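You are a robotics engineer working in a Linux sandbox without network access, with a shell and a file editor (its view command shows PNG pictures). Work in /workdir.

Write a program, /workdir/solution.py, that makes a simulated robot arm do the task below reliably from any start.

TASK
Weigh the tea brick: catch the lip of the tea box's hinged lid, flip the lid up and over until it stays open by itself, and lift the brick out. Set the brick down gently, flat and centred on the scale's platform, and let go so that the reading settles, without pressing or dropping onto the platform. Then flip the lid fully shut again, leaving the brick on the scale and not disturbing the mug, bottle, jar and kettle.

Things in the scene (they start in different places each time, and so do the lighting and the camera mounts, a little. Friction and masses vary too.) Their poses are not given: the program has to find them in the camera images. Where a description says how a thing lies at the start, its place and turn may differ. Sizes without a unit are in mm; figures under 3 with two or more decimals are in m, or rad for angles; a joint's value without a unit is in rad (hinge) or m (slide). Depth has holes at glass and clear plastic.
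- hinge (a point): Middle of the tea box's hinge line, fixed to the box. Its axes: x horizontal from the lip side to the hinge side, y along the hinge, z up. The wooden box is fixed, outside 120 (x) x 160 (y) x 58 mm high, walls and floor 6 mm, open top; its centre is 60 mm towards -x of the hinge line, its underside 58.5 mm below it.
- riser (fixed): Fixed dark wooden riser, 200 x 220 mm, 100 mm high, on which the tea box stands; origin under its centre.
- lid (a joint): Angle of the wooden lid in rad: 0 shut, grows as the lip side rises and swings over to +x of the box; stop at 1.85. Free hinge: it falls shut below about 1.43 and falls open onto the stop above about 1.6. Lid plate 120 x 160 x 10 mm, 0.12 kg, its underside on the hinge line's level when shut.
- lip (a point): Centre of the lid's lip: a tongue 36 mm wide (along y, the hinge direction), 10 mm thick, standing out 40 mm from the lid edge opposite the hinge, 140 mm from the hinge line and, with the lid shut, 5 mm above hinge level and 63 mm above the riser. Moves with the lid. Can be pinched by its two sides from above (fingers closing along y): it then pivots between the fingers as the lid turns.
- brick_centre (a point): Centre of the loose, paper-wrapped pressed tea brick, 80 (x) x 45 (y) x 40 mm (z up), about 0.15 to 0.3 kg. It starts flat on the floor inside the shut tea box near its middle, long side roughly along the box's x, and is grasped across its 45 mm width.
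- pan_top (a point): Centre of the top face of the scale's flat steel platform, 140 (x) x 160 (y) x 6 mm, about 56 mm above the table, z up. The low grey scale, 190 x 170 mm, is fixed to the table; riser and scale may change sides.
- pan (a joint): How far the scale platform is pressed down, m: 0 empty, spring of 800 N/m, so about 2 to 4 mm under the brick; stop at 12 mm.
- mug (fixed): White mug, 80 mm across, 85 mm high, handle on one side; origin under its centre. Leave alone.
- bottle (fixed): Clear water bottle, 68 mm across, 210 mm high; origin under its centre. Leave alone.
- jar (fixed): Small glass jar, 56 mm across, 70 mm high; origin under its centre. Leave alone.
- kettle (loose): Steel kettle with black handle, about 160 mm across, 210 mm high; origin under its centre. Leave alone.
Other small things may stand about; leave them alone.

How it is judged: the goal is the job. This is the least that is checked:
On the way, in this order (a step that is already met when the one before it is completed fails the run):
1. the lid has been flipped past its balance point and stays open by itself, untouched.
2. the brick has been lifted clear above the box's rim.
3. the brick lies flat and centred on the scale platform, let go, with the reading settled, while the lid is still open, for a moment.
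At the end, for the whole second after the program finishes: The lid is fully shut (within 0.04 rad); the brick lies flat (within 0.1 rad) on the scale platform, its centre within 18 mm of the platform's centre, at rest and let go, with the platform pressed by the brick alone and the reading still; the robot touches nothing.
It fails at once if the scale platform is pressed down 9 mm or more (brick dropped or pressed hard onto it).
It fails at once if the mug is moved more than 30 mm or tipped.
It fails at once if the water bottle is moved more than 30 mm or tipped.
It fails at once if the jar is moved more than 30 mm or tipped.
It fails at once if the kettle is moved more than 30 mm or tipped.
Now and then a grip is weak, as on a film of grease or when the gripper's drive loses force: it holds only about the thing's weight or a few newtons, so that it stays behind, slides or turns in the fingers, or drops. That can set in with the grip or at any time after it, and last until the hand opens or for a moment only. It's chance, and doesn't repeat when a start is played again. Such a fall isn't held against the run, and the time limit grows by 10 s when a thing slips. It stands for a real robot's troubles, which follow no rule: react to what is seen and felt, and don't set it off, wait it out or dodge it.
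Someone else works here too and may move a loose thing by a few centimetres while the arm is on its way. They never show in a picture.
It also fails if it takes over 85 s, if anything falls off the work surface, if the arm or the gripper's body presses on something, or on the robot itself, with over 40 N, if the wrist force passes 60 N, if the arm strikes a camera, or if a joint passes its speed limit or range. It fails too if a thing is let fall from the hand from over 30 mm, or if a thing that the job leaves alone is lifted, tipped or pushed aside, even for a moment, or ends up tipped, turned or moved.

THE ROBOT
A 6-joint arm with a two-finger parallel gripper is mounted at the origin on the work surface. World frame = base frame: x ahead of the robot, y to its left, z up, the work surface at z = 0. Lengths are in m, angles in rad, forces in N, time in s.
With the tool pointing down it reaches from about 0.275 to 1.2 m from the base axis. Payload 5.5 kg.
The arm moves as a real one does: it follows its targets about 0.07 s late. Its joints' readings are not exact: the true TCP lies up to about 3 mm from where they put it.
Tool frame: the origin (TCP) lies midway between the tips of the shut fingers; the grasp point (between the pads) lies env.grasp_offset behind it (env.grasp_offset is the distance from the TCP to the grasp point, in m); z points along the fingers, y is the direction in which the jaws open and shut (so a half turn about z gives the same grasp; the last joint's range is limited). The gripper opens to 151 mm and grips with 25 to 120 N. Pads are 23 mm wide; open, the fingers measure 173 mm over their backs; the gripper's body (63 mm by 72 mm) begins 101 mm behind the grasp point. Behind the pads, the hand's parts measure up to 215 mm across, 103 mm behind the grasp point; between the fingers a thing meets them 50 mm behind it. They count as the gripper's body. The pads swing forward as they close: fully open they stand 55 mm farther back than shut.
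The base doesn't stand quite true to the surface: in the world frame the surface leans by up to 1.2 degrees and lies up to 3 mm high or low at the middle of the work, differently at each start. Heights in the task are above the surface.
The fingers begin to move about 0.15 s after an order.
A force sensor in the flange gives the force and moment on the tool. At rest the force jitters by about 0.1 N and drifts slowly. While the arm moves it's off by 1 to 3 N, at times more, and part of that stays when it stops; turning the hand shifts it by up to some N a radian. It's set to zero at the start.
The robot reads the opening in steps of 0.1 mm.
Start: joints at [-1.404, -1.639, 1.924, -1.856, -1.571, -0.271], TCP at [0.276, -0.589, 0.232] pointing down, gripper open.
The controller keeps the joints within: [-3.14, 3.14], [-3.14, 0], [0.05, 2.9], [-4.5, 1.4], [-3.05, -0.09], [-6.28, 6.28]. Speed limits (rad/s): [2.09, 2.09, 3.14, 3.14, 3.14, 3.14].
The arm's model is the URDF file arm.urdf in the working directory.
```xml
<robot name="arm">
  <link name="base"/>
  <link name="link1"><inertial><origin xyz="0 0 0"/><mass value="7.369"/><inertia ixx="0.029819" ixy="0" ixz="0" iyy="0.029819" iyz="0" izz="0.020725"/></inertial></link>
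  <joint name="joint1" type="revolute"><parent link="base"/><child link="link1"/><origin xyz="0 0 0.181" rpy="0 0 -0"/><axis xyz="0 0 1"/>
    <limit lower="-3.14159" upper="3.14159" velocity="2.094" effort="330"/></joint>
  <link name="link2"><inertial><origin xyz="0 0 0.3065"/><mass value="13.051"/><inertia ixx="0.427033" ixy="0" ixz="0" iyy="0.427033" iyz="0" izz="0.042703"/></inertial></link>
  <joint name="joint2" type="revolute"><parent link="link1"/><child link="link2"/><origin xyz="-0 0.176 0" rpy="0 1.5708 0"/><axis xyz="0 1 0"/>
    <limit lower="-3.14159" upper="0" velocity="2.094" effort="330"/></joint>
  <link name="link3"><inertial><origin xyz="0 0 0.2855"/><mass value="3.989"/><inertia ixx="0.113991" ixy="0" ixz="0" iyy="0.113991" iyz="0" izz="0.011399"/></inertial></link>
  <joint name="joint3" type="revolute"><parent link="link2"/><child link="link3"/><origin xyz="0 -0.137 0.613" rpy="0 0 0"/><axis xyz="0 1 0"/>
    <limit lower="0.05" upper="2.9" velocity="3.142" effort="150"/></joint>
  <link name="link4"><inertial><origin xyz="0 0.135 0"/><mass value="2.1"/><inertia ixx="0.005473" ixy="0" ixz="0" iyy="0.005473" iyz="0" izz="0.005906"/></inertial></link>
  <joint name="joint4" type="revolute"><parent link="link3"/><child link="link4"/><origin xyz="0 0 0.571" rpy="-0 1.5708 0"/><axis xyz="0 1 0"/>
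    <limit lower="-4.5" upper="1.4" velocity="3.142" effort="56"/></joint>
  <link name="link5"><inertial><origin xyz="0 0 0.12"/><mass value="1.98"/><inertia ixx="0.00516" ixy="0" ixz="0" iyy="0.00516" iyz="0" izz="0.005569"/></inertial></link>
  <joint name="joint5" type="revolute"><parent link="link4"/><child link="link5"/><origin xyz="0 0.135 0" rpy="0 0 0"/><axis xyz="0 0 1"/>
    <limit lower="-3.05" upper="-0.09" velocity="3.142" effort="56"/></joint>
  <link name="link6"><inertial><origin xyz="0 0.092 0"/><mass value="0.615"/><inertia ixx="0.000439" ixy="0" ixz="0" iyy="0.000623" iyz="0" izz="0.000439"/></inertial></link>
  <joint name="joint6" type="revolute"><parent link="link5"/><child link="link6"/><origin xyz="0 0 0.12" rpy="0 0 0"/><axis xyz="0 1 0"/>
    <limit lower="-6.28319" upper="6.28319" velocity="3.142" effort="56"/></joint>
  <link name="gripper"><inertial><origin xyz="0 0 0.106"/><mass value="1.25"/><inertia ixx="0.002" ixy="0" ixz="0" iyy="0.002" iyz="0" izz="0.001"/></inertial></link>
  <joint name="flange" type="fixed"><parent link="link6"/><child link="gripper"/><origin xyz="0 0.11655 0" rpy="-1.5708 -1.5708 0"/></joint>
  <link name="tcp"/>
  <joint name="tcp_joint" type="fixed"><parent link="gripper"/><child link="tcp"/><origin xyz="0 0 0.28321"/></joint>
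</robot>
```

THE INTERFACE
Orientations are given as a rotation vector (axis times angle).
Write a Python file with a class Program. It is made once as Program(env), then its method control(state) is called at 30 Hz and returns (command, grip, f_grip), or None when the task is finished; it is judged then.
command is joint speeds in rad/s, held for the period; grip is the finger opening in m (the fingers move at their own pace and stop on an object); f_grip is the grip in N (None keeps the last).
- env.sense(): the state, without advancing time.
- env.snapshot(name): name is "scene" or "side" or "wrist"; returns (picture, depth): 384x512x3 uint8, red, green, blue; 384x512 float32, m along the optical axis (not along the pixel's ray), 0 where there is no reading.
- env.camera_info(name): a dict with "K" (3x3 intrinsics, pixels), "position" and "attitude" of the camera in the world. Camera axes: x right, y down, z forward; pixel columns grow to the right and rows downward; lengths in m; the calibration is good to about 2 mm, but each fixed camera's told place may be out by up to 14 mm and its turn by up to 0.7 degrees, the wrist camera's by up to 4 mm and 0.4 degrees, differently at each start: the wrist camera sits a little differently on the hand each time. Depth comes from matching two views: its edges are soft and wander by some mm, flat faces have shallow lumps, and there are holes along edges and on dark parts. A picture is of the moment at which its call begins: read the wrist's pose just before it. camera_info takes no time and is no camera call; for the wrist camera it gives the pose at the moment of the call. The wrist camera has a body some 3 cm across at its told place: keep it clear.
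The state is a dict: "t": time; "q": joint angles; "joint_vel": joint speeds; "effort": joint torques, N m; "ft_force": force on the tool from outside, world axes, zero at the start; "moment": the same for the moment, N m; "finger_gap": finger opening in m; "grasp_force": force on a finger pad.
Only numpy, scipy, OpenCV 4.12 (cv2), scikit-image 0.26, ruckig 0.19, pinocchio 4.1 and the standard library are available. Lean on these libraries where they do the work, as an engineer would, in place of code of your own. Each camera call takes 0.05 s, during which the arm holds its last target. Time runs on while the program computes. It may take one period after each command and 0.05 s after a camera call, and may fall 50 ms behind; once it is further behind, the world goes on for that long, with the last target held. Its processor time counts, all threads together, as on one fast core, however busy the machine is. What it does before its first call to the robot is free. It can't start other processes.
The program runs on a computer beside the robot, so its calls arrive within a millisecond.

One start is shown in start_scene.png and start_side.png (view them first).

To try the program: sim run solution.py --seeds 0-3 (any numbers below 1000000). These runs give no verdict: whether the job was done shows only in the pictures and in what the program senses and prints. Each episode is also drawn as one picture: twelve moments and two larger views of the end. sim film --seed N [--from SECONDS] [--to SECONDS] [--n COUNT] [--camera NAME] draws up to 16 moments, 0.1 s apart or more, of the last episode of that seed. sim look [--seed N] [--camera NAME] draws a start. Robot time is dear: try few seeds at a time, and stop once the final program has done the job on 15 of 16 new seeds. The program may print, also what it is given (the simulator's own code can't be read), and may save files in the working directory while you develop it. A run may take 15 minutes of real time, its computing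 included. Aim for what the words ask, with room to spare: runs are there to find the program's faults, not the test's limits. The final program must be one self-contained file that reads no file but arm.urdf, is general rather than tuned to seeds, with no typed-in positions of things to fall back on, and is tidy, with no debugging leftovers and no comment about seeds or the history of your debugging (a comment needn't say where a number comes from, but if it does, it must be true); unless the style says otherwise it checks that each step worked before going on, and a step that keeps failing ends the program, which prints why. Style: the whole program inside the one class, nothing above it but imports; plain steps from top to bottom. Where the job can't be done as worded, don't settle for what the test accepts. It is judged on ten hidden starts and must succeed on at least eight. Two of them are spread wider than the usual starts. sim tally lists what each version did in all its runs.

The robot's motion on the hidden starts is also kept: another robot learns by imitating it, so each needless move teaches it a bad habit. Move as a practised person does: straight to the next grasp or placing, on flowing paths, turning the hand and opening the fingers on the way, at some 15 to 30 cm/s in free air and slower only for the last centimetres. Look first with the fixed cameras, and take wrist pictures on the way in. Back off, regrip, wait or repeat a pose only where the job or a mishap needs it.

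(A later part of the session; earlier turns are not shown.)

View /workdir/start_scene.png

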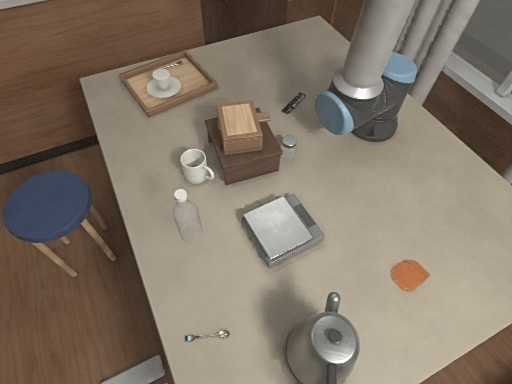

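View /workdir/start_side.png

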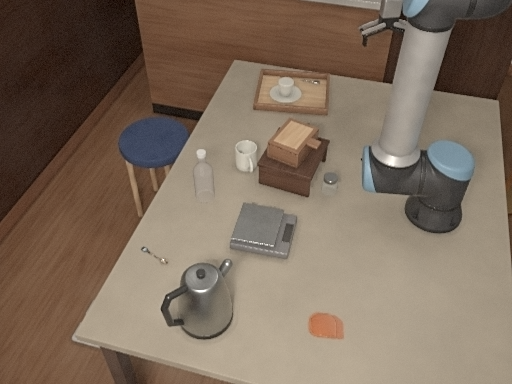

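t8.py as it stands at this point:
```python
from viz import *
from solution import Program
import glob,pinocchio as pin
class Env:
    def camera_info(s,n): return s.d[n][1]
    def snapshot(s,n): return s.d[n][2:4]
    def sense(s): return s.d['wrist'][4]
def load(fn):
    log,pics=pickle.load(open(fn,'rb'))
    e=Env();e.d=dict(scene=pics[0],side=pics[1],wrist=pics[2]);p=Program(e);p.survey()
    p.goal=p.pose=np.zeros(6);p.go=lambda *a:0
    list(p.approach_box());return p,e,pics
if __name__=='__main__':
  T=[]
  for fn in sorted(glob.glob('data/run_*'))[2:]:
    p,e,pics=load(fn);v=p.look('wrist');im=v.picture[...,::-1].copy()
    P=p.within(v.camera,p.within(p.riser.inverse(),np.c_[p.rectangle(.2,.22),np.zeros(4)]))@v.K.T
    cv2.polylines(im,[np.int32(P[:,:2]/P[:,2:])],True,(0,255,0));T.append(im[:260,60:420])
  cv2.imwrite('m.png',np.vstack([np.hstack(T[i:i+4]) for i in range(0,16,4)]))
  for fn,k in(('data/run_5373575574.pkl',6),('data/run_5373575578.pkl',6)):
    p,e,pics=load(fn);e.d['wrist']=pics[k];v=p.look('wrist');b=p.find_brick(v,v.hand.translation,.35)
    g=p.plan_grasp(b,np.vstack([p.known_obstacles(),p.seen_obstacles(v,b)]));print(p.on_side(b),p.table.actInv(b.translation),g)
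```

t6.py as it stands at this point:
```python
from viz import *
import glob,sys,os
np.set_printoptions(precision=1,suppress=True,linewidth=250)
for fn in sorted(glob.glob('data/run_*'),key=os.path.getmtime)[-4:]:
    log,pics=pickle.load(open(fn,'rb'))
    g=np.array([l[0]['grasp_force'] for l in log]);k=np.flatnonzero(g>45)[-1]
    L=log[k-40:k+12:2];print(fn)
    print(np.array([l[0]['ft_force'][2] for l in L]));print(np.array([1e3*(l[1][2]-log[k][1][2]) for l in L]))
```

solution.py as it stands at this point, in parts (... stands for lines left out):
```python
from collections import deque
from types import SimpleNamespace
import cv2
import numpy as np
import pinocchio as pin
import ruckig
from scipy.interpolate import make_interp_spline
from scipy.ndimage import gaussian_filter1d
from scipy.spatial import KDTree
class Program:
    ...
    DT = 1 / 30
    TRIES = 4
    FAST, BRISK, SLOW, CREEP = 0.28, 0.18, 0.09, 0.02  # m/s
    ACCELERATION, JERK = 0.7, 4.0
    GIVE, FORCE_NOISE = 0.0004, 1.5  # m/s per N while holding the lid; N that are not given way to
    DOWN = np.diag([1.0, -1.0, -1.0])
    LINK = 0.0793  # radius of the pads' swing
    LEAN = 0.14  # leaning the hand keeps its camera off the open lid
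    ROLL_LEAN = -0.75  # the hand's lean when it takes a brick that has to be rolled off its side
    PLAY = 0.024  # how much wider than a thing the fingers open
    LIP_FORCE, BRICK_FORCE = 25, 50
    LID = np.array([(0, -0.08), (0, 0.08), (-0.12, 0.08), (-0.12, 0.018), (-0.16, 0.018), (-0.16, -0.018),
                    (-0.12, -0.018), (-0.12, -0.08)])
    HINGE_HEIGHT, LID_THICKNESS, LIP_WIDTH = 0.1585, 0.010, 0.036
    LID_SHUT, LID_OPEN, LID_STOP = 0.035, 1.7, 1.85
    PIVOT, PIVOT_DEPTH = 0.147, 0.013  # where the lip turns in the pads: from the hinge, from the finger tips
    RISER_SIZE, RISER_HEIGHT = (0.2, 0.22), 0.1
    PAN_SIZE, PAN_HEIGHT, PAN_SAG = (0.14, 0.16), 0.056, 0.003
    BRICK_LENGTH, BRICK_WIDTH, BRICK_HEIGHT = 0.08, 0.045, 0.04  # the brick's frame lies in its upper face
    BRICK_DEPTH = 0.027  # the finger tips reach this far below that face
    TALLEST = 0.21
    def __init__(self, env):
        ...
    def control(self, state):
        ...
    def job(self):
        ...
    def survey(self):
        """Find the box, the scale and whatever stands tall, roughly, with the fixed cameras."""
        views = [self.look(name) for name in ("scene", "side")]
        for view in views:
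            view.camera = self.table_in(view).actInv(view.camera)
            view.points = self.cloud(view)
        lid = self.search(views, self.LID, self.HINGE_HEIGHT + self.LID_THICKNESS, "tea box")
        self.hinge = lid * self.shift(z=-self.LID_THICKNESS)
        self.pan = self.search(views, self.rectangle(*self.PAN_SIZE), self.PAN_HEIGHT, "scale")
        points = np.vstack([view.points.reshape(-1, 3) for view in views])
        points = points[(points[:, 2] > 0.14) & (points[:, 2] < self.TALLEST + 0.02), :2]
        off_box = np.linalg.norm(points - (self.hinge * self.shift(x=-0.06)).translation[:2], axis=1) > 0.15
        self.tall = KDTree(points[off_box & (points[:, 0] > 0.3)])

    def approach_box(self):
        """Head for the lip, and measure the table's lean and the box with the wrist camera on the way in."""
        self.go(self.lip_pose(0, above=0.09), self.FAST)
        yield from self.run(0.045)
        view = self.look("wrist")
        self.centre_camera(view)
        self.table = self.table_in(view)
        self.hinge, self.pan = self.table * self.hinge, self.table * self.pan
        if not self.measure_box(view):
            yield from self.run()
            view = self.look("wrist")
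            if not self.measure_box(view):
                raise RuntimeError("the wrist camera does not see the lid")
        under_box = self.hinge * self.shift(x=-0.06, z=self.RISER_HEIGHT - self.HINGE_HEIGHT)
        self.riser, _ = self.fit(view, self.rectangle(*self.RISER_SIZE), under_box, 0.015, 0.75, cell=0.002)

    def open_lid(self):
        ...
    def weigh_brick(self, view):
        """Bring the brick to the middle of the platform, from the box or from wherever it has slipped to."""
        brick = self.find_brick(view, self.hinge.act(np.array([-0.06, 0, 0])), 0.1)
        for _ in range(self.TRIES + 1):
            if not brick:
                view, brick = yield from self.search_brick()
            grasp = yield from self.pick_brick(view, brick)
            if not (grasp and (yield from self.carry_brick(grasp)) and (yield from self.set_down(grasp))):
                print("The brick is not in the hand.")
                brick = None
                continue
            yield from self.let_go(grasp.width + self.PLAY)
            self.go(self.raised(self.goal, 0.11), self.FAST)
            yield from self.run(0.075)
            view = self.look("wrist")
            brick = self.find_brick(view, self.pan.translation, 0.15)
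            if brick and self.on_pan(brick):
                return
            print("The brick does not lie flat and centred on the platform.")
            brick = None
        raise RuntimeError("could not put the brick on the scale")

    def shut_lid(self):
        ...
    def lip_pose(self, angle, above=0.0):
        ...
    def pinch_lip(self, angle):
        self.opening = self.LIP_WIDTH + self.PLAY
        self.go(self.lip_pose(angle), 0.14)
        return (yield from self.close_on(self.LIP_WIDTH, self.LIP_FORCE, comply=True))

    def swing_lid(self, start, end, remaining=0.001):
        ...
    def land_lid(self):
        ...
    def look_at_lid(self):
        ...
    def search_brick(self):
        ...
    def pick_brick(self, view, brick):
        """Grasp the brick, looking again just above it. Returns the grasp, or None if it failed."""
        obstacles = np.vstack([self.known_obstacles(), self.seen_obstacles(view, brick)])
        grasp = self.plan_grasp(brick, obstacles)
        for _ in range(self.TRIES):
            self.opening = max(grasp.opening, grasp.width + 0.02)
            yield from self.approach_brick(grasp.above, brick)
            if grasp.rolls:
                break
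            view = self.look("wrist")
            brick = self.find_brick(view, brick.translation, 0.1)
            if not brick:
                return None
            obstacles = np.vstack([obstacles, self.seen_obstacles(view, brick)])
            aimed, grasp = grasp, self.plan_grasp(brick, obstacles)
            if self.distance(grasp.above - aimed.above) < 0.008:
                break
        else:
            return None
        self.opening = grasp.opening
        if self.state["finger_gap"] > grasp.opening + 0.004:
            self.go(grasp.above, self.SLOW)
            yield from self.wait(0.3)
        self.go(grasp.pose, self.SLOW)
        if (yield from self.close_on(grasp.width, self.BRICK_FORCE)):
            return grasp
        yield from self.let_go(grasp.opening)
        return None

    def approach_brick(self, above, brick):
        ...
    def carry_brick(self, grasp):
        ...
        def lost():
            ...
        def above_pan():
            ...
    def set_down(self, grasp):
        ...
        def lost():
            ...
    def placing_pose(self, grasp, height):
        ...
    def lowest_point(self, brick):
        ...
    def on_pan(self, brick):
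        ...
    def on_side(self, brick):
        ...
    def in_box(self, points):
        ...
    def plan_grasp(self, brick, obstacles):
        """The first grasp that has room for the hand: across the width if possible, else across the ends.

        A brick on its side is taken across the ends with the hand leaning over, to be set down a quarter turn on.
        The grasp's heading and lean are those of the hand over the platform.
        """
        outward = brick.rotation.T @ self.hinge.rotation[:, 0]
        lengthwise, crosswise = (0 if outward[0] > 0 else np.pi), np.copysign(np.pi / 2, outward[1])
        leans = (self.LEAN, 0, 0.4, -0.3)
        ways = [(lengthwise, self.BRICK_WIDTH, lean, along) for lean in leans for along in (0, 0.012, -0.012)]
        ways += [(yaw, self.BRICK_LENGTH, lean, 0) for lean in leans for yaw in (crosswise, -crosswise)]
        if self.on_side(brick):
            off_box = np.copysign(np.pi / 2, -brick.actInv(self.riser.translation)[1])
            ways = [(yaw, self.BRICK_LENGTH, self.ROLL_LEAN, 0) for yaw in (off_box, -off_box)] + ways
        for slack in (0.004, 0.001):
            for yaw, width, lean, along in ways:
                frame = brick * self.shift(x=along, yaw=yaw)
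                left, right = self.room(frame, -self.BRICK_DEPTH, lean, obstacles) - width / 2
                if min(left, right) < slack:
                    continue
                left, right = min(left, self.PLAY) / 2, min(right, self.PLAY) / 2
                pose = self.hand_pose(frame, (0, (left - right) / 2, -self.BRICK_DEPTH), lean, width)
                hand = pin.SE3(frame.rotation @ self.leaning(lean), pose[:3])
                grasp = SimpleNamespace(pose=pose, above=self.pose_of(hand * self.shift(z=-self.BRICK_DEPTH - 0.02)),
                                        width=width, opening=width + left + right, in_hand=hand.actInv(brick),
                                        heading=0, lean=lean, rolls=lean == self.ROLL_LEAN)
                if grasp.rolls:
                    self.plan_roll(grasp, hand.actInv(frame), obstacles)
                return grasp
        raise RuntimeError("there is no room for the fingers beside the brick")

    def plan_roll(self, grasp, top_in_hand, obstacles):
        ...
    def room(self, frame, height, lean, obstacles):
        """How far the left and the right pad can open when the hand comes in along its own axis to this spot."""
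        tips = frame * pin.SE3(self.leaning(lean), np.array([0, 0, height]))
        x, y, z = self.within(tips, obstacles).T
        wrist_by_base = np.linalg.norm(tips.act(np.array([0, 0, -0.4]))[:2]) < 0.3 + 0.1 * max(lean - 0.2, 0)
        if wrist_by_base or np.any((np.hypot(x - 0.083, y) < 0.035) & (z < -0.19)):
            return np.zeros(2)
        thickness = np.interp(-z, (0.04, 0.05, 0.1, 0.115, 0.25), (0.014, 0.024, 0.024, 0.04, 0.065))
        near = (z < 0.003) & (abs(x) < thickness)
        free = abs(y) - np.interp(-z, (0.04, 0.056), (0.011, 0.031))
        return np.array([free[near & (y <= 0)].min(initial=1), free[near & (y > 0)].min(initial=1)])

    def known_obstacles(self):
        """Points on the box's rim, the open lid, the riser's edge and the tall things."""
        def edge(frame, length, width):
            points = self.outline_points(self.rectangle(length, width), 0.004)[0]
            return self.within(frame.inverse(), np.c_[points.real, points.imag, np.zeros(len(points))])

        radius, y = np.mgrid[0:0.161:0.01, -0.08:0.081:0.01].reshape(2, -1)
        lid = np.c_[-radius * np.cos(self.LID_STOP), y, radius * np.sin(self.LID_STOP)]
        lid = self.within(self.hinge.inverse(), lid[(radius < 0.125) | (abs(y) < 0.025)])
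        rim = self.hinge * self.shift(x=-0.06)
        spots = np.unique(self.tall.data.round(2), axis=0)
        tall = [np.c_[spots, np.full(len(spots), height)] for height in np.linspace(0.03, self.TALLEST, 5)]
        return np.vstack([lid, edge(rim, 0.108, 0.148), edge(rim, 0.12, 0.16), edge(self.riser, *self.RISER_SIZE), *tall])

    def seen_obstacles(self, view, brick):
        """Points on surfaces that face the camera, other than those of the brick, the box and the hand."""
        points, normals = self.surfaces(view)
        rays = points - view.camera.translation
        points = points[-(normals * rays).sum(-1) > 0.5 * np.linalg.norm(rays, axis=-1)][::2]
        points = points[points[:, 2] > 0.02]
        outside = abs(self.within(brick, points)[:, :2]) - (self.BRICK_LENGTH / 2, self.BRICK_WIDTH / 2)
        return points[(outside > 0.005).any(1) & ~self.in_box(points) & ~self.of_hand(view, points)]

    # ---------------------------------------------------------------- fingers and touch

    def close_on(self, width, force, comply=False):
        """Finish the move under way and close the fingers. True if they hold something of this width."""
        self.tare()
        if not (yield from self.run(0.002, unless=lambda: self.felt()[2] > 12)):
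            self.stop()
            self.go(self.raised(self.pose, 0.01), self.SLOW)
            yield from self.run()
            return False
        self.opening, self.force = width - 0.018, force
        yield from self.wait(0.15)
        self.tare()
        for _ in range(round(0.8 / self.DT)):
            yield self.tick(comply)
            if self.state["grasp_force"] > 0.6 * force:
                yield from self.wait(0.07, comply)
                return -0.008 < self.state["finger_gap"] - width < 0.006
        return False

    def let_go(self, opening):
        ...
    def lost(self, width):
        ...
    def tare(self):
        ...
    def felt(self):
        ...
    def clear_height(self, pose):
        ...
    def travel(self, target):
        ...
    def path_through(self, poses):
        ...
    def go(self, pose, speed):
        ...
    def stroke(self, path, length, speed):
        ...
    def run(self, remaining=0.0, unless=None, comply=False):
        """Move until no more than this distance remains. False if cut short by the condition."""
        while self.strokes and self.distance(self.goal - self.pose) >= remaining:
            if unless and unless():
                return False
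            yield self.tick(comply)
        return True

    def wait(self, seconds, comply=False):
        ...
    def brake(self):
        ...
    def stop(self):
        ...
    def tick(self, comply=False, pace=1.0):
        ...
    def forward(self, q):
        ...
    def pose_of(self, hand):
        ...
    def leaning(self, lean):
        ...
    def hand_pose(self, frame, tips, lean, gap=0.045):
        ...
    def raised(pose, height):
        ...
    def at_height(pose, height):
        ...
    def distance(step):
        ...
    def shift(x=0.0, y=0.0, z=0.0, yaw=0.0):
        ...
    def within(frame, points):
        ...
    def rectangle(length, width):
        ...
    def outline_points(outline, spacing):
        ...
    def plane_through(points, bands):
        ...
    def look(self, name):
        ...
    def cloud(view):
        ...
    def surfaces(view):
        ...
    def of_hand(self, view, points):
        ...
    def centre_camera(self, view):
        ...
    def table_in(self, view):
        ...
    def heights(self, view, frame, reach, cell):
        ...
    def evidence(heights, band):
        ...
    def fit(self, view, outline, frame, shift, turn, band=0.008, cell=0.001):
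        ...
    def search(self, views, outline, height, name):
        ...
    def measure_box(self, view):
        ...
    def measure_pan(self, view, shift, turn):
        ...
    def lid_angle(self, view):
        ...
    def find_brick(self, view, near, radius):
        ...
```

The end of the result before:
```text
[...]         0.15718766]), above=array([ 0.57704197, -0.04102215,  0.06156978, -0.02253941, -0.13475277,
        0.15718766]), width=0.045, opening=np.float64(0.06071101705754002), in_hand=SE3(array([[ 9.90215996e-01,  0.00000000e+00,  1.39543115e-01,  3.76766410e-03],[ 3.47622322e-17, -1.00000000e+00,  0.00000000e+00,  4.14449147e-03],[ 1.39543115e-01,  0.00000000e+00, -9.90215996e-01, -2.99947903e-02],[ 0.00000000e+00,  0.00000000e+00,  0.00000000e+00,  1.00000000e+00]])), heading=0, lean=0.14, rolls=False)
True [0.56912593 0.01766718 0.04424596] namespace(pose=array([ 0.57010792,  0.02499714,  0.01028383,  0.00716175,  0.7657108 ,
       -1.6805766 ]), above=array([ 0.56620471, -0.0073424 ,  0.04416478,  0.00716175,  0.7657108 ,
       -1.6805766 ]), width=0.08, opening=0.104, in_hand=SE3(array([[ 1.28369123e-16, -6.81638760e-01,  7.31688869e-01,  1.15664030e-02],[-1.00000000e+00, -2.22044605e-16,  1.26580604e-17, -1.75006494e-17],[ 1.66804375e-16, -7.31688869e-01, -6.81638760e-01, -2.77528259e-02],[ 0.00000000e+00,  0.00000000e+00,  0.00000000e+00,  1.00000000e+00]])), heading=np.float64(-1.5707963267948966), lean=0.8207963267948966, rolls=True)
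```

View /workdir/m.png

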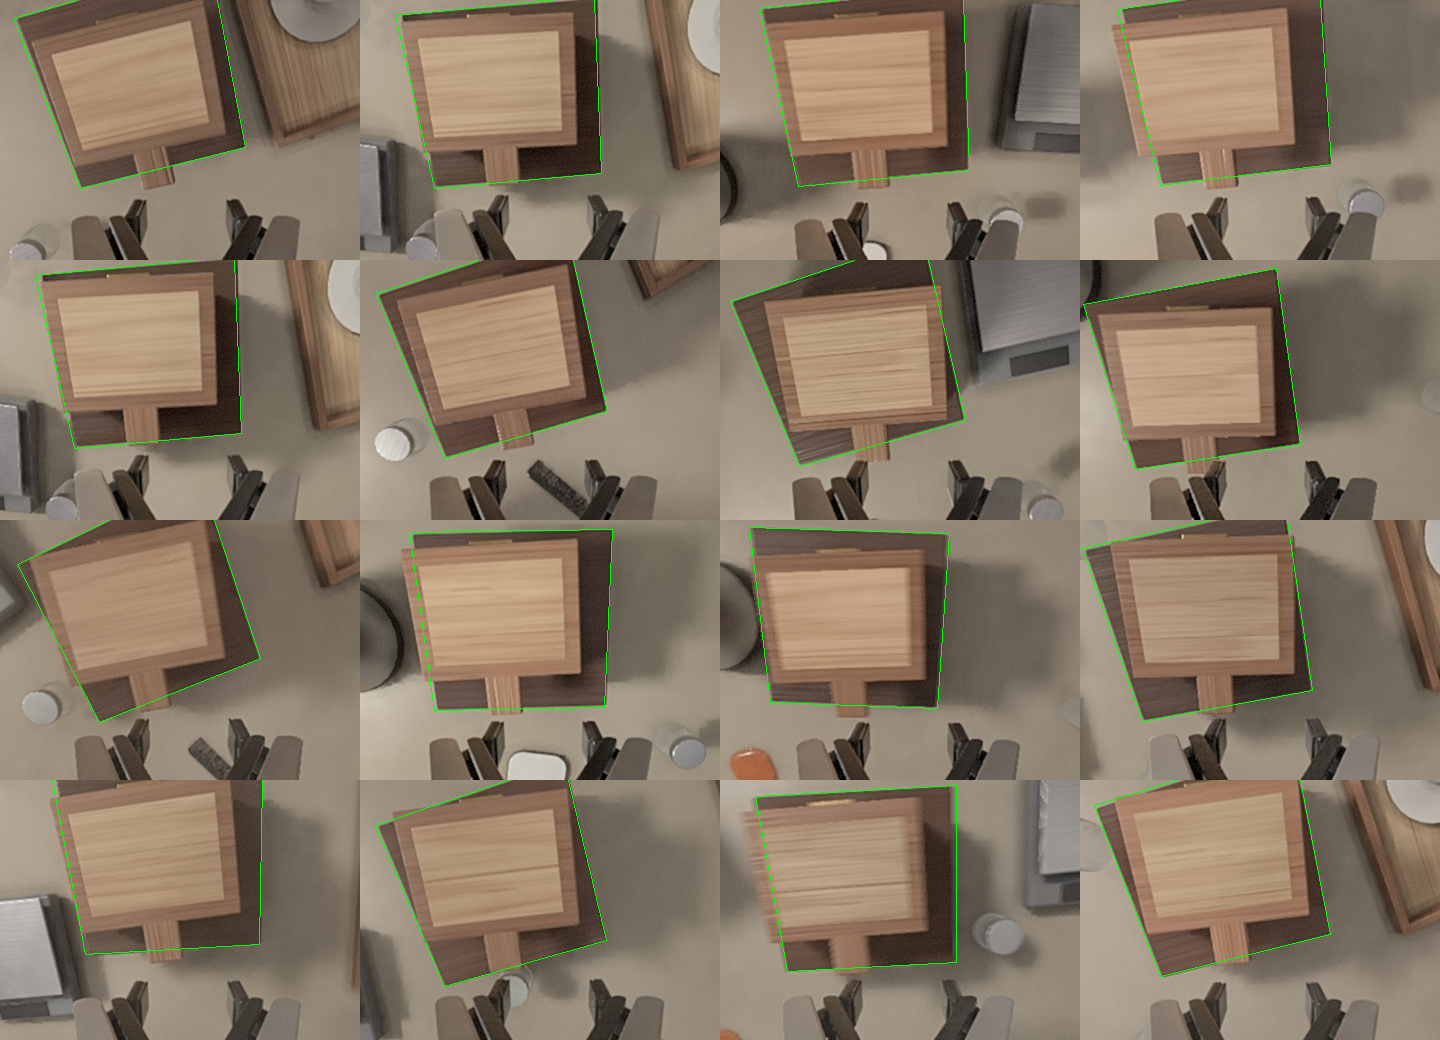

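```bash
cd /workdir; python3 - <<'E'
s=open('solution.py').read()
def rep(a,b):
    global s
    assert s.count(a)==1,a
    s=s.replace(a,b)
rep('self.opening = max(grasp.opening, grasp.width + 0.02)','self.opening = grasp.opening')
rep('''        if self.state["finger_gap"] > grasp.opening + 0.004:
            self.go(grasp.above, self.SLOW)
            yield from self.wait(0.3)
''','')
rep('''centred on the platform.")
            brick = None
''','''centred on the platform.")
''')
rep('< 0.3 + 0.1 * max(lean - 0.2, 0)','< 0.26 + 0.16 * max(lean - 0.2, 0)')
open('solution.py','w').write(s)
E
cat > mk.sh <<'E'
cat solution.py tail_log.py > $1; echo "    FAULT=[$2]" >> $1
E
sh mk.sh devA.py "lambda s: s.hold()=='brick' and abs(s.rel()[1])>.13, lambda s: s.hold()=='lid' and s.state['t']>15 and s.rel()[0]<(0.03 if s.hinge.translation[1]>0 else -.05)"
sim run devA.py --seeds 16-19 | grep -v drawn
```

```text
seed 16: ran (12.76 s)
  peaks (forces smoothed over 0.04 s; joint_speed as a share of its limit): {'wrist_N': 46.12, 'joint_speed': 0.44}
  printed:
    data/run_5653742656.pkl
      box [ 0.664 -0.222 -0.187] pan [0.636 0.25  0.234]
      t 5.9 lid 1.852
      t 5.9 brick [-56.6  14.1 -12.4] [-0.  -0.  -3.1]
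         w 0.045 open 0.069 lean 0.14 head 0.00 yaw -0.14
      t 6.5 brick [-57.2  14.3 -12.7] [-0.    0.   -3.09]
         w 0.045 open 0.069 lean 0.14 head 0.00 yaw -0.13
      FAULT 0 at 9.0
    The brick is not in the hand.
      t 10.2 brick [-103.5  172.3 -118.2] [0.01 0.   0.32]
         w 0.080 open 0.102 lean 0.14 head 0.00 yaw -1.43
      t 12.6 brick [-101.6  174.3 -118.1] [ 0.  -0.   0.3]
         w 0.080 open 0.101 lean 0.14 head 0.00 yaw -1.45
    Stopped at 12.8 s: the hand has run into something
seed 17: ran (30.87 s)
  peaks (forces smoothed over 0.04 s; joint_speed as a share of its limit): {'wrist_N': 18.02, 'joint_speed': 0.33}
  printed:
    data/run_5653422760.pkl
      box [ 0.646  0.155 -0.214] pan [ 0.563 -0.288  0.037]
      t 7.2 lid 1.850
      t 7.2 brick [-53.7  10.8 -12.2] [ 0.   -0.   -3.13]
         w 0.045 open 0.069 lean 0.14 head 0.00 yaw -0.20
      t 7.8 brick [-53.5  11.1 -12.4] [-0.    0.   -3.11]
         w 0.045 open 0.069 lean 0.14 head 0.00 yaw -0.18
      FAULT 0 at 10.3
    The brick is not in the hand.
      t 12.1 brick [ -32.3 -197.3 -119.7] [ 0.    0.01 -2.97]
         w 0.045 open 0.069 lean 0.14 head 0.00 yaw -0.03
      t 13.6 brick [ -32.  -195.7 -119.5] [-0.   -0.   -2.97]
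         w 0.045 open 0.069 lean 0.14 head 0.00 yaw -0.03
      on pan [-0.3  0.2 37.7] tilt 0.000
      FAULT 1 at 22.6
      t 24.2 lid 1.847
    The lid is not shut (1.85 rad).
      t 29.5 lid 0.001
    The brick is on the scale and the lid is shut.
seed 18: ran (26.13 s)
  peaks (forces smoothed over 0.04 s; joint_speed as a share of its limit): {'wrist_N': 11.32, 'joint_speed': 0.36}
  printed:
    data/run_5653788212.pkl
      box [ 0.501 -0.258 -0.04 ] pan [0.6   0.265 0.04 ]
      t 5.5 lid 1.850
      t 5.5 brick [-55.3  13.3 -12.8] [ 0.   -0.    0.07]
         w 0.045 open 0.069 lean 0.14 head 0.00 yaw 0.10
      t 6.1 brick [-55.1  13.2 -13.6] [0.   0.   0.07]
         w 0.045 open 0.069 lean 0.14 head 0.00 yaw 0.11
      FAULT 0 at 8.6
    The brick is not in the hand.
      t 10.3 brick [ -47.4  150.4 -114. ] [0.   0.01 0.11]
         w 0.080 open 0.104 lean 0.82 head 1.57 yaw 1.71
      on pan [-0.4 -0.6 36.4] tilt 0.004
      FAULT 1 at 23.2
      t 24.8 lid 0.002
    The brick is on the scale and the lid is shut.
seed 19: ran (24.15 s)
  peaks (forces smoothed over 0.04 s; joint_speed as a share of its limit): {'wrist_N': 11.8, 'joint_speed': 0.48}
  printed:
    data/run_5653873756.pkl
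      box [ 0.674 -0.179 -0.147] pan [0.619 0.23  0.04 ]
      t 6.1 lid 1.860
      t 6.1 brick [-56.3   6.9 -13.1] [-0.01  0.    3.12]
         w 0.045 open 0.069 lean 0.14 head 0.00 yaw -0.19
      t 6.7 brick [-57.6   7.2 -13.5] [-0.  -0.   3.1]
         w 0.045 open 0.069 lean 0.14 head 0.00 yaw -0.21
      FAULT 0 at 9.2
    The brick is not in the hand.
      t 10.9 brick [-164.7  257.  -118.3] [-0.02 -0.    2.21]
         w 0.045 open 0.069 lean 0.14 head 0.00 yaw -1.10
      t 12.5 brick [-165.9  255.1 -118.6] [0.  0.  2.2]
         w 0.045 open 0.069 lean 0.14 head 0.00 yaw -1.12
      on pan [-0.3  0.3 36.6] tilt 0.002
      FAULT 1 at 21.2
      t 22.8 lid 0.003
    The brick is on the scale and the lid is shut.
4 run
```

```bash
cd /workdir; python3 plot.py data/run_5653742656.pkl; sim film --seed 18 --from 9 --to 19 --n 12 --camera side; sim film --seed 16 --from 11.4 --to 12.76 --n 8 --camera side
```

View /workdir/m.png

```text
picture: /workdir/pics/part_0_18.png
picture: /workdir/pics/part_1_16.png
```

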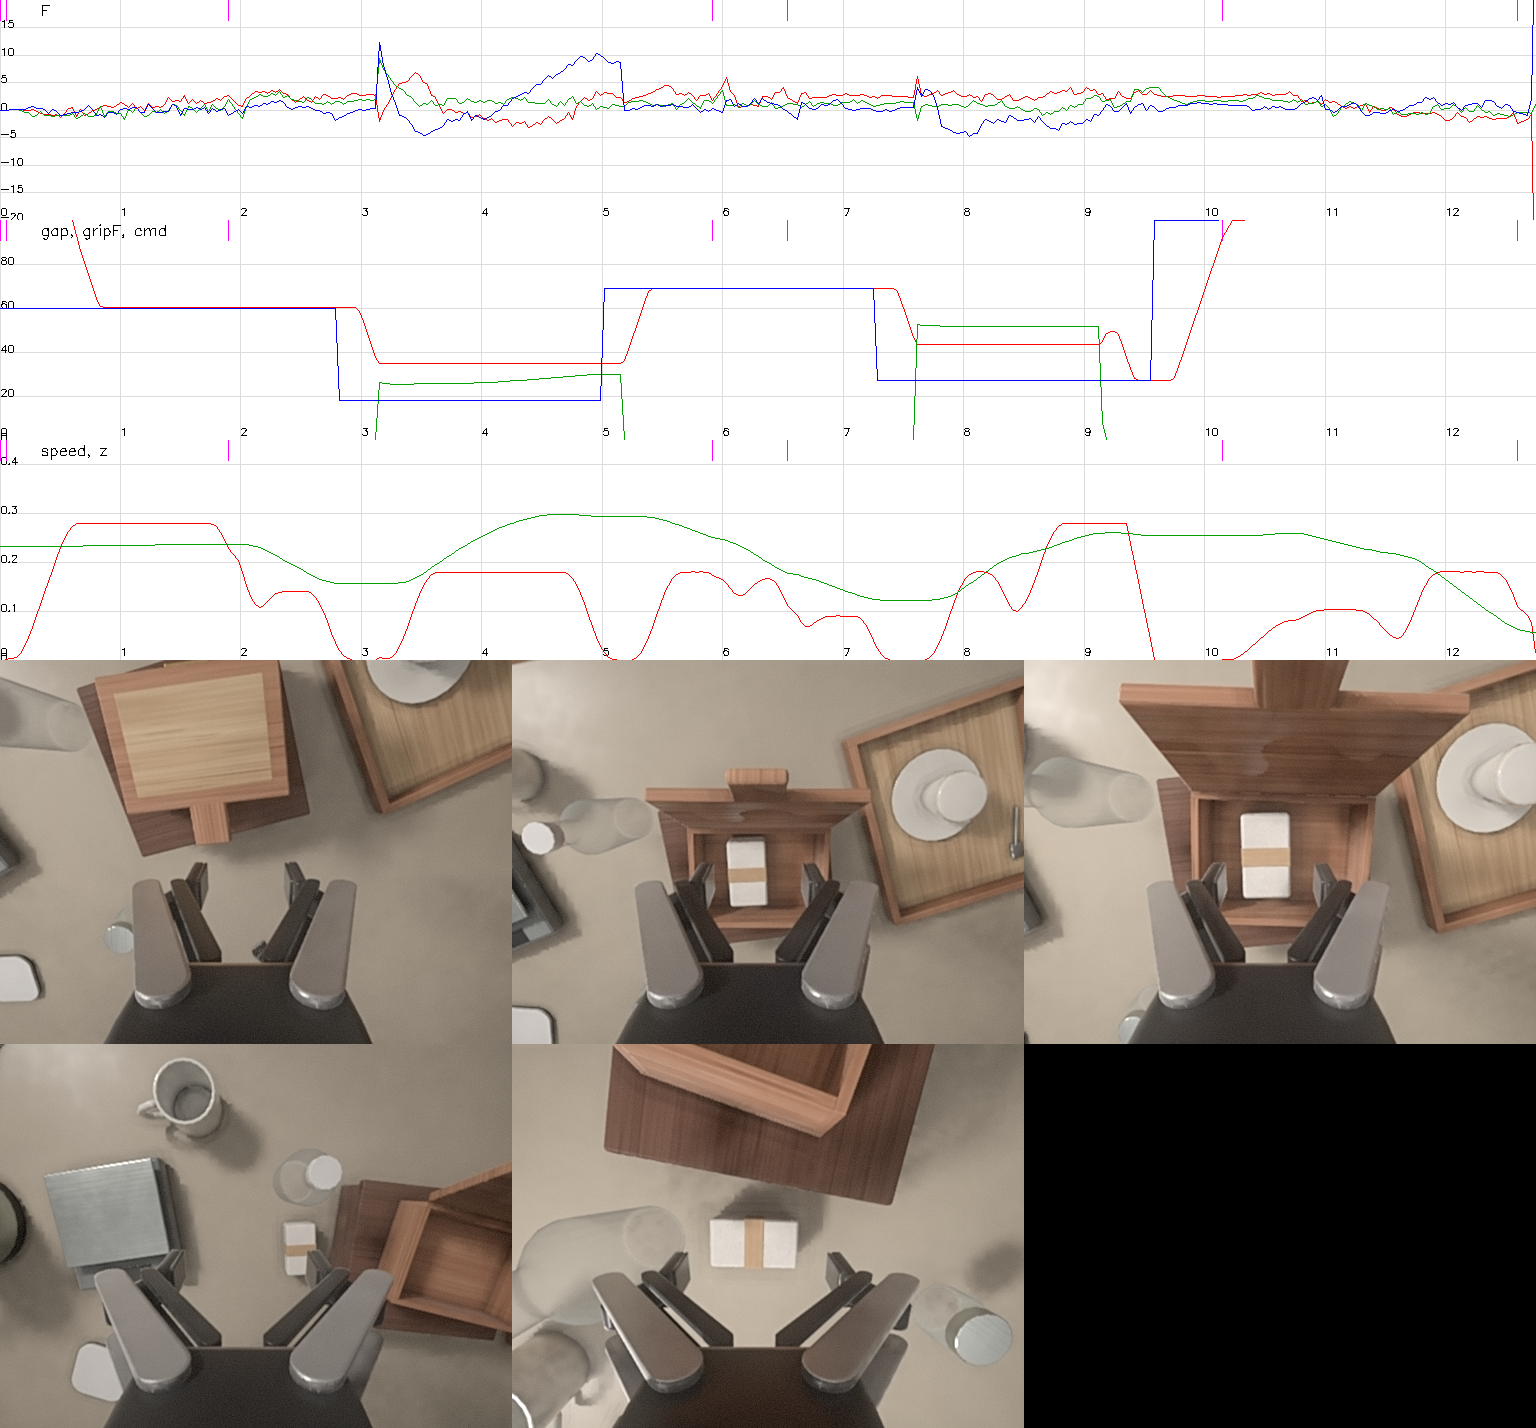

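View /workdir/pics/part_0_18.png

```bash
cd /workdir; python3 - <<'E'
s=open('solution.py').read()
def rep(a,b):
    global s
    assert s.count(a)==1,a
    s=s.replace(a,b)
def between(a,b,new):
    global s
    i=s.index(a);j=s.index(b,i);s=s[:i]+new+s[j:]
between('        spots = np.unique(','    def seen_obstacles(','''        ring = 0.024 * np.exp(1j * np.linspace(0, 2 * np.pi, 9))
        spots = np.unique(np.add.outer(np.unique((self.tall.data @ (1, 1j)).round(2)), ring).round(2))
        tall = [np.c_[spots.real, spots.imag, np.full(len(spots), z)] for z in np.linspace(0.03, self.TALLEST, 5)]
        return np.vstack([lid, edge(rim, 0.108, 0.148), edge(rim, 0.12, 0.16), edge(self.riser, *self.RISER_SIZE), *tall])

''')
rep('''"""Points on the box's rim, the open lid, the riser's edge and the tall things."""''','''"""Points on the box's rim, the open lid, the riser's edge and round the tall things.

        The tall things are widened because only the cap of the clear bottle shows in the depth pictures.
        """''')
between('        ways = [(lengthwise','                hand = pin.SE3(frame.rotation','''        ways = [(lengthwise, self.BRICK_WIDTH, lean, along, 0) for lean in leans for along in (0, 0.012, -0.012)]
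        ways += [(yaw, self.BRICK_LENGTH, lean, 0, 0) for lean in leans for yaw in (crosswise, -crosswise)]
        ways += [(lengthwise, self.BRICK_WIDTH, self.LEAN, 0, cant) for cant in (0.15, -0.15, 0.28, -0.28)]
        if self.on_side(brick):
            off_box = np.copysign(np.pi / 2, -brick.actInv(self.riser.translation)[1])
            ways = [(yaw, self.BRICK_LENGTH, self.ROLL_LEAN, 0, 0) for yaw in (off_box, -off_box)] + ways
        for slack in (0.004, 0.001):
            for yaw, width, lean, along, cant in ways:
                frame = brick * pin.SE3(pin.rpy.rpyToMatrix(cant, 0, yaw), np.array([along, 0, -self.BRICK_DEPTH / 2]))
                frame = frame * self.shift(z=self.BRICK_DEPTH / 2)
                span = width + abs(cant) * self.BRICK_DEPTH
                left, right = self.room(frame, -self.BRICK_DEPTH, lean, obstacles) - span / 2
                if min(left, right) < slack:
                    continue
                left, right = min(left, self.PLAY) / 2, min(right, self.PLAY) / 2
                pose = self.hand_pose(frame, (0, (left - right) / 2, -self.BRICK_DEPTH), lean, width)
''')
rep('opening=width + left + right','opening=span + left + right')
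rep('across the width if possible, else across the ends.','across the width, else across the ends, else canted.')
rep('''self.close_on(grasp.width, self.BRICK_FORCE)''','self.close_on(grasp.width, self.BRICK_FORCE)')
rep('self.close_on(self.LIP_WIDTH, self.LIP_FORCE, comply=True)','self.close_on(self.LIP_WIDTH, self.LIP_FORCE)')
rep('def close_on(self, width, force, comply=False):','def close_on(self, width, force):')
rep('''            yield self.tick(comply)
            if self.state["grasp_force"]''','''            yield self.tick(comply=True)
            if self.state["grasp_force"]''')
rep('yield from self.wait(0.07, comply)','yield from self.wait(0.07, comply=True)')
open('solution.py','w').write(s)
E
cat > t9.py <<'E'
from t8 import *
import time
for fn,k in(('data/run_5373575574.pkl',6),('data/run_5653742656.pkl',5),('data/run_5653422760.pkl',5),('data/run_5653873756.pkl',5),('data/run_5653788212.pkl',5)):
    p,e,pics=load(fn);e.d['wrist']=pics[k];v=p.look('wrist');b=p.find_brick(v,v.hand.translation,.35);t=time.process_time()
    o=np.vstack([p.known_obstacles(),p.seen_obstacles(v,b)]);g=p.plan_grasp(b,o);print(len(o),time.process_time()-t,g.pose.round(3),g.opening,g.lean)
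for fn in sorted(glob.glob('data/run_*'))[2:18]:
    p,e,pics=load(fn);e.d['wrist']=pics[3];v=p.look('wrist');b=p.find_brick(v,v.hand.translation,.15);t=time.process_time()
    o=np.vstack([p.known_obstacles(),p.seen_obstacles(v,b)]);g=p.plan_grasp(b,o);print(len(o),round(time.process_time()-t,3),g.opening,g.lean)
E
OPENBLAS_NUM_THREADS=1 python3 t9.py
```

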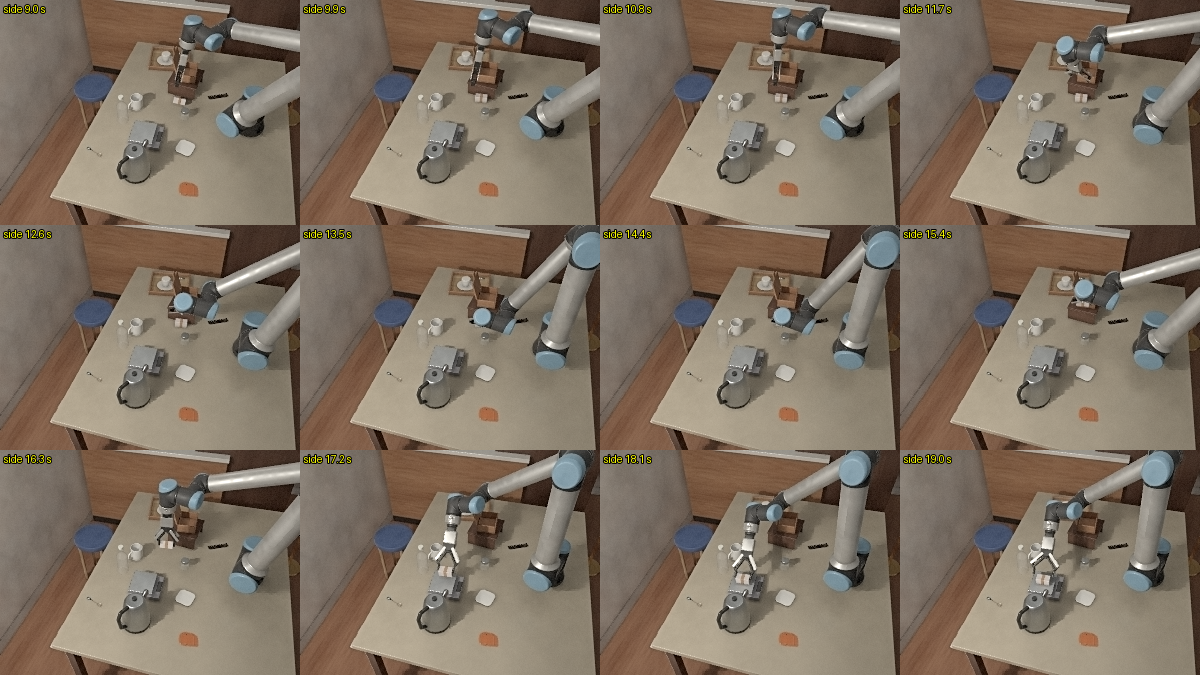

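```text
7799 0.0054521079999999555 [ 0.583 -0.041  0.015 -0.023 -0.135  0.157] 0.06071101705754002 0.14
7795 0.009377818999999898 [ 0.584 -0.059  0.008 -0.01  -0.141 -1.43 ] 0.09492900322439544 0.14
7722 0.005563731000000072 [ 0.562 -0.045  0.009  0.01  -0.151 -0.034] 0.06899999999999999 0.14
6935 0.005002141000000071 [ 0.561  0.091  0.009  0.035 -0.136 -1.104] 0.06899999999999999 0.14
11309 0.0067417149999999815 [ 0.44  -0.126  0.012 -0.01   0.745  1.71 ] 0.104 0.8207963267948966
10713 0.005 0.06899999999999999 0.14
9465 0.008 0.06899999999999999 0.14
10308 0.007 0.06899999999999999 0.14
7342 0.005 0.06899999999999999 0.14
9462 0.006 0.06899999999999999 0.14
6445 0.007 0.06899999999999999 0.14
11140 0.007 0.06899999999999999 0.14
13563 0.006 0.06899999999999999 0.14
8340 0.005 0.06816500322387162 0.14
6823 0.005 0.06899999999999999 0.14
8963 0.005 0.06899999999999999 0.14
9356 0.005 0.06899999999999999 0.14
10556 0.005 0.06899999999999999 0.14
12027 0.006 0.06899999999999999 0.14
8593 0.008 0.06899999999999999 0.14
7515 0.008 0.06899999999999999 0.14
```

```bash
cd /workdir; cat > t10.py <<'E'
from t8 import *
p,e,pics=load('data/run_5653742656.pkl');e.d['wrist']=pics[5];v=p.look('wrist');b=p.find_brick(v,v.hand.translation,.35)
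S=p.seen_obstacles(v,b);cap=S[(S[:,2]>.19)&(S[:,1]>-.1)&(S[:,0]>.62)&(S[:,1]<.1)];print('cap',len(cap),np.median(cap,0),cap.min(0),cap.max(0))
t=p.tall.data;t=t[(abs(t[:,1])<.15)&(t[:,0]>.6)];print('fixed',np.median(t,0),t.min(0),t.max(0));print(b.translation)
log=pickle.load(open('data/run_5653742656.pkl','rb'))[0]
for l in log[-3:]:
    H=p.forward(l[0]['q']);print(l[0]['ft_force'],H.actInv(np.r_[np.median(cap,0)[:2],.15]),H.translation)
E
python3 t10.py
```

```text
cap 81 [ 0.6931594  -0.03784467  0.21478304] [ 0.68028355 -0.04986345  0.2127071 ] [ 0.7052347  -0.02604341  0.21531974]
fixed [ 0.70548138 -0.02700039] [ 0.68705595 -0.07225861] [ 0.72776747 -0.00862951]
[ 0.58886413 -0.05699596  0.04543677]
[-1.79155653 -0.5112743  -1.00561653] [ 0.01283346 -0.10646527 -0.08472321] [ 0.58663134 -0.05192076  0.06555351]
[-0.73934705 -0.54723518  1.85808426] [ 0.01297213 -0.1061783  -0.08639686] [ 0.58696666 -0.05200251  0.0638073 ]
[-64.41176676   1.37301016  63.25040327] [ 0.01304209 -0.10602326 -0.08866748] [ 0.58716522 -0.05226904  0.06151204]
```

```bash
cd /workdir; python3 - <<'E'
s=open('solution.py').read()
def rep(a,b):
    global s
    assert s.count(a)==1,a
    s=s.replace(a,b)
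def between(a,b,new):
    global s
    i=s.index(a);j=s.index(b,i);s=s[:i]+new+s[j:]
between('        points = np.vstack([view.points.reshape','    def approach_box','''        self.tall = KDTree(self.tall_spots(np.vstack([view.points.reshape(-1, 3) for view in views])))

''')
between('    def known_obstacles(','    # ---------------------------------------------------------------- fingers','''    def known_obstacles(self):
        """Points on the box's rim, the open lid, the riser's edge and the tall things."""
        def edge(frame, length, width):
            points = self.outline_points(self.rectangle(length, width), 0.004)[0]
            return self.within(frame.inverse(), np.c_[points.real, points.imag, np.zeros(len(points))])

        radius, y = np.mgrid[0:0.161:0.01, -0.08:0.081:0.01].reshape(2, -1)
        lid = np.c_[-radius * np.cos(self.LID_STOP), y, radius * np.sin(self.LID_STOP)]
        lid = self.within(self.hinge.inverse(), lid[(radius < 0.125) | (abs(y) < 0.025)])
        rim = self.hinge * self.shift(x=-0.06)
        return np.vstack([lid, edge(rim, 0.108, 0.148), edge(rim, 0.12, 0.16), edge(self.riser, *self.RISER_SIZE),
                          self.columns(self.tall.data)])

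    def seen_obstacles(self, view, brick):
        """Points on surfaces that face the camera, other than those of the brick, the box and the hand."""
        points, normals = self.surfaces(view)
        rays = points - view.camera.translation
        points = points[-(normals * rays).sum(-1) > 0.5 * np.linalg.norm(rays, axis=-1)][::2]
        points = points[points[:, 2] > 0.02]
        outside = abs(self.within(brick, points)[:, :2]) - (self.BRICK_LENGTH / 2, self.BRICK_WIDTH / 2)
        points = points[(outside > 0.005).any(1) & ~self.in_box(points) & ~self.of_hand(view, points)]
        return np.vstack([points, self.columns(self.tall_spots(points))])

    def tall_spots(self, points):
        """The places on the table of those points that belong to tall things other than the box and the arm."""
        spots = points[(points[:, 2] > 0.14) & (points[:, 2] < self.TALLEST + 0.02) & (points[:, 0] > 0.3), :2]
        return spots[np.linalg.norm(spots - self.hinge.act(np.array([-0.06, 0, 0]))[:2], axis=1) > 0.15]

    def columns(self, spots):
        """Points round tall things, widened because only the cap of the clear bottle shows in depth pictures."""
        ring = 0.024 * np.exp(2j * np.pi * np.arange(12) / 12)
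        spots = np.unique(np.add.outer(np.unique((spots @ (1, 1j)).round(2)), ring).round(2))
        return np.vstack([np.c_[spots.real, spots.imag, np.full(len(spots), height)]
                          for height in np.linspace(0.03, self.TALLEST, 5)])

''')
open('solution.py','w').write(s)
E
OPENBLAS_NUM_THREADS=1 python3 t9.py | head -9
sh mk.sh devA.py "lambda s: s.hold()=='brick' and abs(s.rel()[1])>.13"
sh mk.sh devB.py "lambda s: s.hold()=='lid' and s.rel()[0]>-.035, lambda s: s.hold()=='brick' and abs(s.rel()[1])>(.02 if s.hinge.translation[1]>0 else .06)"
sh mk.sh devC.py "lambda s: s.hold()=='brick' and np.linalg.norm(s.pan.actInv(s.pose[:3])[:2])<(.07 if s.hinge.translation[1]>0 else .13)"
sim run devA.py --seeds 16-16 | grep -v drawn; sim run devB.py --seeds 20-22 | grep -v drawn;  sim run devC.py --seeds 23-25 | grep -v drawn
```

```text
8004 0.007575421999999943 [ 0.583 -0.041  0.015 -0.023 -0.135  0.157] 0.06071101705754002 0.14
8030 0.013606331999999943 [ 0.589 -0.058  0.015 -0.283 -0.124  0.179] 0.06954183495440261 0.14
7607 0.0054961259999999346 [ 0.562 -0.045  0.009  0.01  -0.151 -0.034] 0.06899999999999999 0.14
7095 0.005899160999999875 [ 0.561  0.091  0.009  0.035 -0.136 -1.104] 0.06899999999999999 0.14
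11199 0.011119038999999997 [ 0.44  -0.126  0.012 -0.01   0.745  1.71 ] 0.104 0.8207963267948966
10538 0.011 0.06899999999999999 0.14
9530 0.01 0.06899999999999999 0.14
10983 0.01 0.06899999999999999 0.14
7492 0.009 0.06899999999999999 0.14
seed 16: ran (26.1 s)
  peaks (forces smoothed over 0.04 s; joint_speed as a share of its limit): {'wrist_N': 16.06, 'joint_speed': 0.25}
  printed:
    data/run_5793413520.pkl
      box [ 0.664 -0.222 -0.187] pan [0.636 0.25  0.234]
      t 5.9 lid 1.852
      t 5.9 brick [-56.6  14.1 -12.4] [-0.  -0.  -3.1]
         w 0.045 open 0.069 lean 0.14 head 0.00 yaw -0.14
      t 6.5 brick [-57.2  14.3 -12.7] [-0.    0.   -3.09]
         w 0.045 open 0.069 lean 0.14 head 0.00 yaw -0.13
      FAULT 0 at 9.0
    The brick is not in the hand.
      t 10.2 brick [-103.5  172.1 -118.2] [0.01 0.   0.32]
         w 0.045 open 0.069 lean 0.14 head 0.00 yaw 0.17
      t 11.9 brick [-103.3  173.  -118.3] [-0.   -0.    0.31]
         w 0.045 open 0.063 lean 0.14 head 0.00 yaw 0.15
      t 12.2 brick [-102.6  173.3 -118.2] [-0.01  0.    0.3 ]
         w 0.045 open 0.064 lean 0.14 head 0.00 yaw 0.14
      on pan [-0.9 -0.  36.9] tilt 0.002
      t 24.8 lid 0.003
    The brick is on the scale and the lid is shut.
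1 run
seed 20: ran (30.68 s)
  peaks (forces smoothed over 0.04 s; joint_speed as a share of its limit): {'wrist_N': 13.12, 'joint_speed': 0.43}
  printed:
    data/run_5830585688.pkl
      box [ 0.575 -0.188 -0.037] pan [0.446 0.309 0.311]
      FAULT 0 at 4.4
      t 5.9 lid 0.011
    The lid did not stay open (0.01 rad).
      t 10.3 lid 1.848
      t 10.3 brick [-64.6 -13.2 -13.1] [-0.    0.    0.08]
         w 0.045 open 0.068 lean 0.14 head 0.00 yaw 0.02
      t 10.9 brick [-64.9 -13.2 -13.7] [-0.   0.   0.1]
         w 0.045 open 0.068 lean 0.14 head 0.00 yaw 0.03
      FAULT 1 at 13.2
    The brick is not in the hand.
      t 14.8 brick [-118.2  244.1 -115.3] [0.01 0.01 0.59]
         w 0.080 open 0.104 lean 0.82 head 1.96 yaw 2.10
      on pan [ 0.1 -0.3 37.7] tilt 0.001
      t 29.3 lid -0.010
    The brick is on the scale and the lid is shut.
seed 21: ran (36.23 s)
  peaks (forces smoothed over 0.04 s; joint_speed as a share of its limit): {'wrist_N': 16.22, 'joint_speed': 0.41}
  printed:
    data/run_5830751698.pkl
      box [0.647 0.142 0.037] pan [ 0.579 -0.189 -0.204]
      FAULT 0 at 5.5
      t 7.0 lid 0.012
    The lid did not stay open (0.01 rad).
      t 11.4 lid 1.840
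      t 11.4 brick [-63.8  10.2 -13. ] [0.   0.   3.05]
         w 0.045 open 0.069 lean 0.14 head 0.00 yaw -0.02
      t 12.1 brick [-63.9  10.6 -13.5] [-0.   -0.    3.06]
         w 0.045 open 0.069 lean 0.14 head 0.00 yaw -0.01
      FAULT 1 at 14.2
    The brick is not in the hand.
      t 15.7 brick [-59.  -28.8  -9.1] [ 0.   -0.    2.86]
         w 0.045 open 0.063 lean 0.14 head 0.00 yaw -0.21
      t 16.9 brick [-57.4 -26.7  -8.6] [-0.    0.    2.84]
         w 0.045 open 0.064 lean 0.14 head 0.00 yaw -0.23
      on pan [-0.7  0.7 41.7] tilt 0.002
    The brick does not lie flat and centred on the platform.
      t 22.0 brick [ -92.2 -322.1  -62.9] [-0.   -0.    2.84]
         w 0.080 open 0.104 lean 0.82 head -1.18 yaw -1.81
      on pan [-0.5 -0.2 37.2] tilt 0.002
      t 34.9 lid -0.009
    The brick is on the scale and the lid is shut.
seed 22: ran (16.72 s)
  peaks (forces smoothed over 0.04 s; joint_speed as a share of its limit): {'wrist_N': 12.82, 'joint_speed': 0.28}
  printed:
    data/run_5830794781.pkl
      box [ 0.632 -0.079  0.08 ] pan [0.562 0.186 0.224]
      FAULT 0 at 4.8
      t 6.3 lid 0.004
    The lid did not stay open (0.00 rad).
      t 10.7 lid 1.846
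      t 10.7 brick [-62.2  -8.  -13.1] [ 0.   -0.    3.09]
         w 0.045 open 0.069 lean 0.14 head 0.00 yaw 0.00
      t 11.3 brick [-62.   -8.3 -13.5] [ 0.   -0.   -0.04]
         w 0.045 open 0.069 lean 0.14 head 0.00 yaw 0.00
      FAULT 1 at 13.6
    The brick is not in the hand.
      t 15.4 brick [-140.7  223.2 -124.4] [ 0.   -0.02  1.74]
    Stopped at 15.4 s: there is no room for the fingers beside the brick
3 run
seed 23: ran (26.23 s)
  peaks (forces smoothed over 0.04 s; joint_speed as a share of its limit): {'wrist_N': 11.99, 'joint_speed': 0.37}
  printed:
    data/run_5877497386.pkl
      box [ 0.585  0.235 -0.331] pan [ 0.666 -0.177 -0.164]
      t 7.5 lid 1.854
      t 7.5 brick [-59.2  -4.5 -12. ] [ 0.    0.   -3.12]
         w 0.045 open 0.069 lean 0.14 head 0.00 yaw -0.27
      t 8.0 brick [-59.3  -5.1 -12.6] [ 0.    0.   -3.14]
         w 0.045 open 0.069 lean 0.14 head 0.00 yaw -0.28
      FAULT 0 at 11.6
    The brick is not in the hand.
      t 13.7 brick [ 178.9 -349.3  -65.3] [ 0.   -0.   -3.01]
         w 0.045 open 0.069 lean 0.14 head 0.00 yaw -0.16
      t 14.5 brick [ 180.2 -349.6  -65.7] [-0.   -0.   -3.02]
         w 0.045 open 0.069 lean 0.14 head 0.00 yaw -0.16
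      on pan [ 0.3 -0.2 36.6] tilt 0.002
      t 24.9 lid 0.001
    The brick is on the scale and the lid is shut.
seed 24: ran (26.1 s)
  peaks (forces smoothed over 0.04 s; joint_speed as a share of its limit): {'wrist_N': 13.32, 'joint_speed': 0.34}
  printed:
    data/run_5877349992.pkl
      box [ 0.556 -0.234  0.127] pan [ 0.548  0.116 -0.234]
      t 5.7 lid 1.862
      t 5.7 brick [-63.8   9.5 -12.7] [ 0.    0.   -0.13]
         w 0.045 open 0.069 lean 0.14 head 0.00 yaw 0.05
      t 6.3 brick [-64.1   8.9 -12.9] [ 0.01  0.   -0.13]
         w 0.045 open 0.069 lean 0.14 head 0.00 yaw 0.05
      FAULT 0 at 9.2
    The brick is not in the hand.
      t 11.3 brick [ -17.6  197.4 -119.4] [-0.01 -0.    2.93]
         w 0.045 open 0.069 lean 0.14 head 0.00 yaw -0.03
      t 13.2 brick [ -18.1  197.2 -119.4] [-0.   -0.01  2.93]
         w 0.045 open 0.069 lean 0.14 head 0.00 yaw -0.03
      on pan [-0.7  0.4 36.7] tilt 0.002
      t 24.8 lid -0.001
    The brick is on the scale and the lid is shut.
seed 25: ran (26.33 s)
  peaks (forces smoothed over 0.04 s; joint_speed as a share of its limit): {'wrist_N': 9.94, 'joint_speed': 0.48}
  printed:
    data/run_5877459533.pkl
      box [ 0.467  0.268 -0.057] pan [ 0.546 -0.154  0.164]
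      t 7.3 lid 1.857
      t 7.3 brick [-55.7 -10.  -12.9] [-0.    0.   -3.11]
         w 0.045 open 0.069 lean 0.14 head 0.00 yaw -0.07
      t 8.0 brick [-55.9 -10.3 -13.3] [ 0.   0.  -3.1]
         w 0.045 open 0.069 lean 0.14 head 0.00 yaw -0.06
      FAULT 0 at 11.4
    The brick is not in the hand.
      t 13.7 brick [ 115.4 -383.3  -64.9] [0.   0.   0.25]
         w 0.045 open 0.069 lean 0.14 head 0.00 yaw 0.15
      t 14.5 brick [ 115.2 -384.   -65.4] [-0.    0.    0.24]
         w 0.045 open 0.069 lean 0.14 head 0.00 yaw 0.14
      on pan [-0.2  0.2 36.9] tilt 0.003
      t 25.0 lid -0.001
    The brick is on the scale and the lid is shut.
3 run
```

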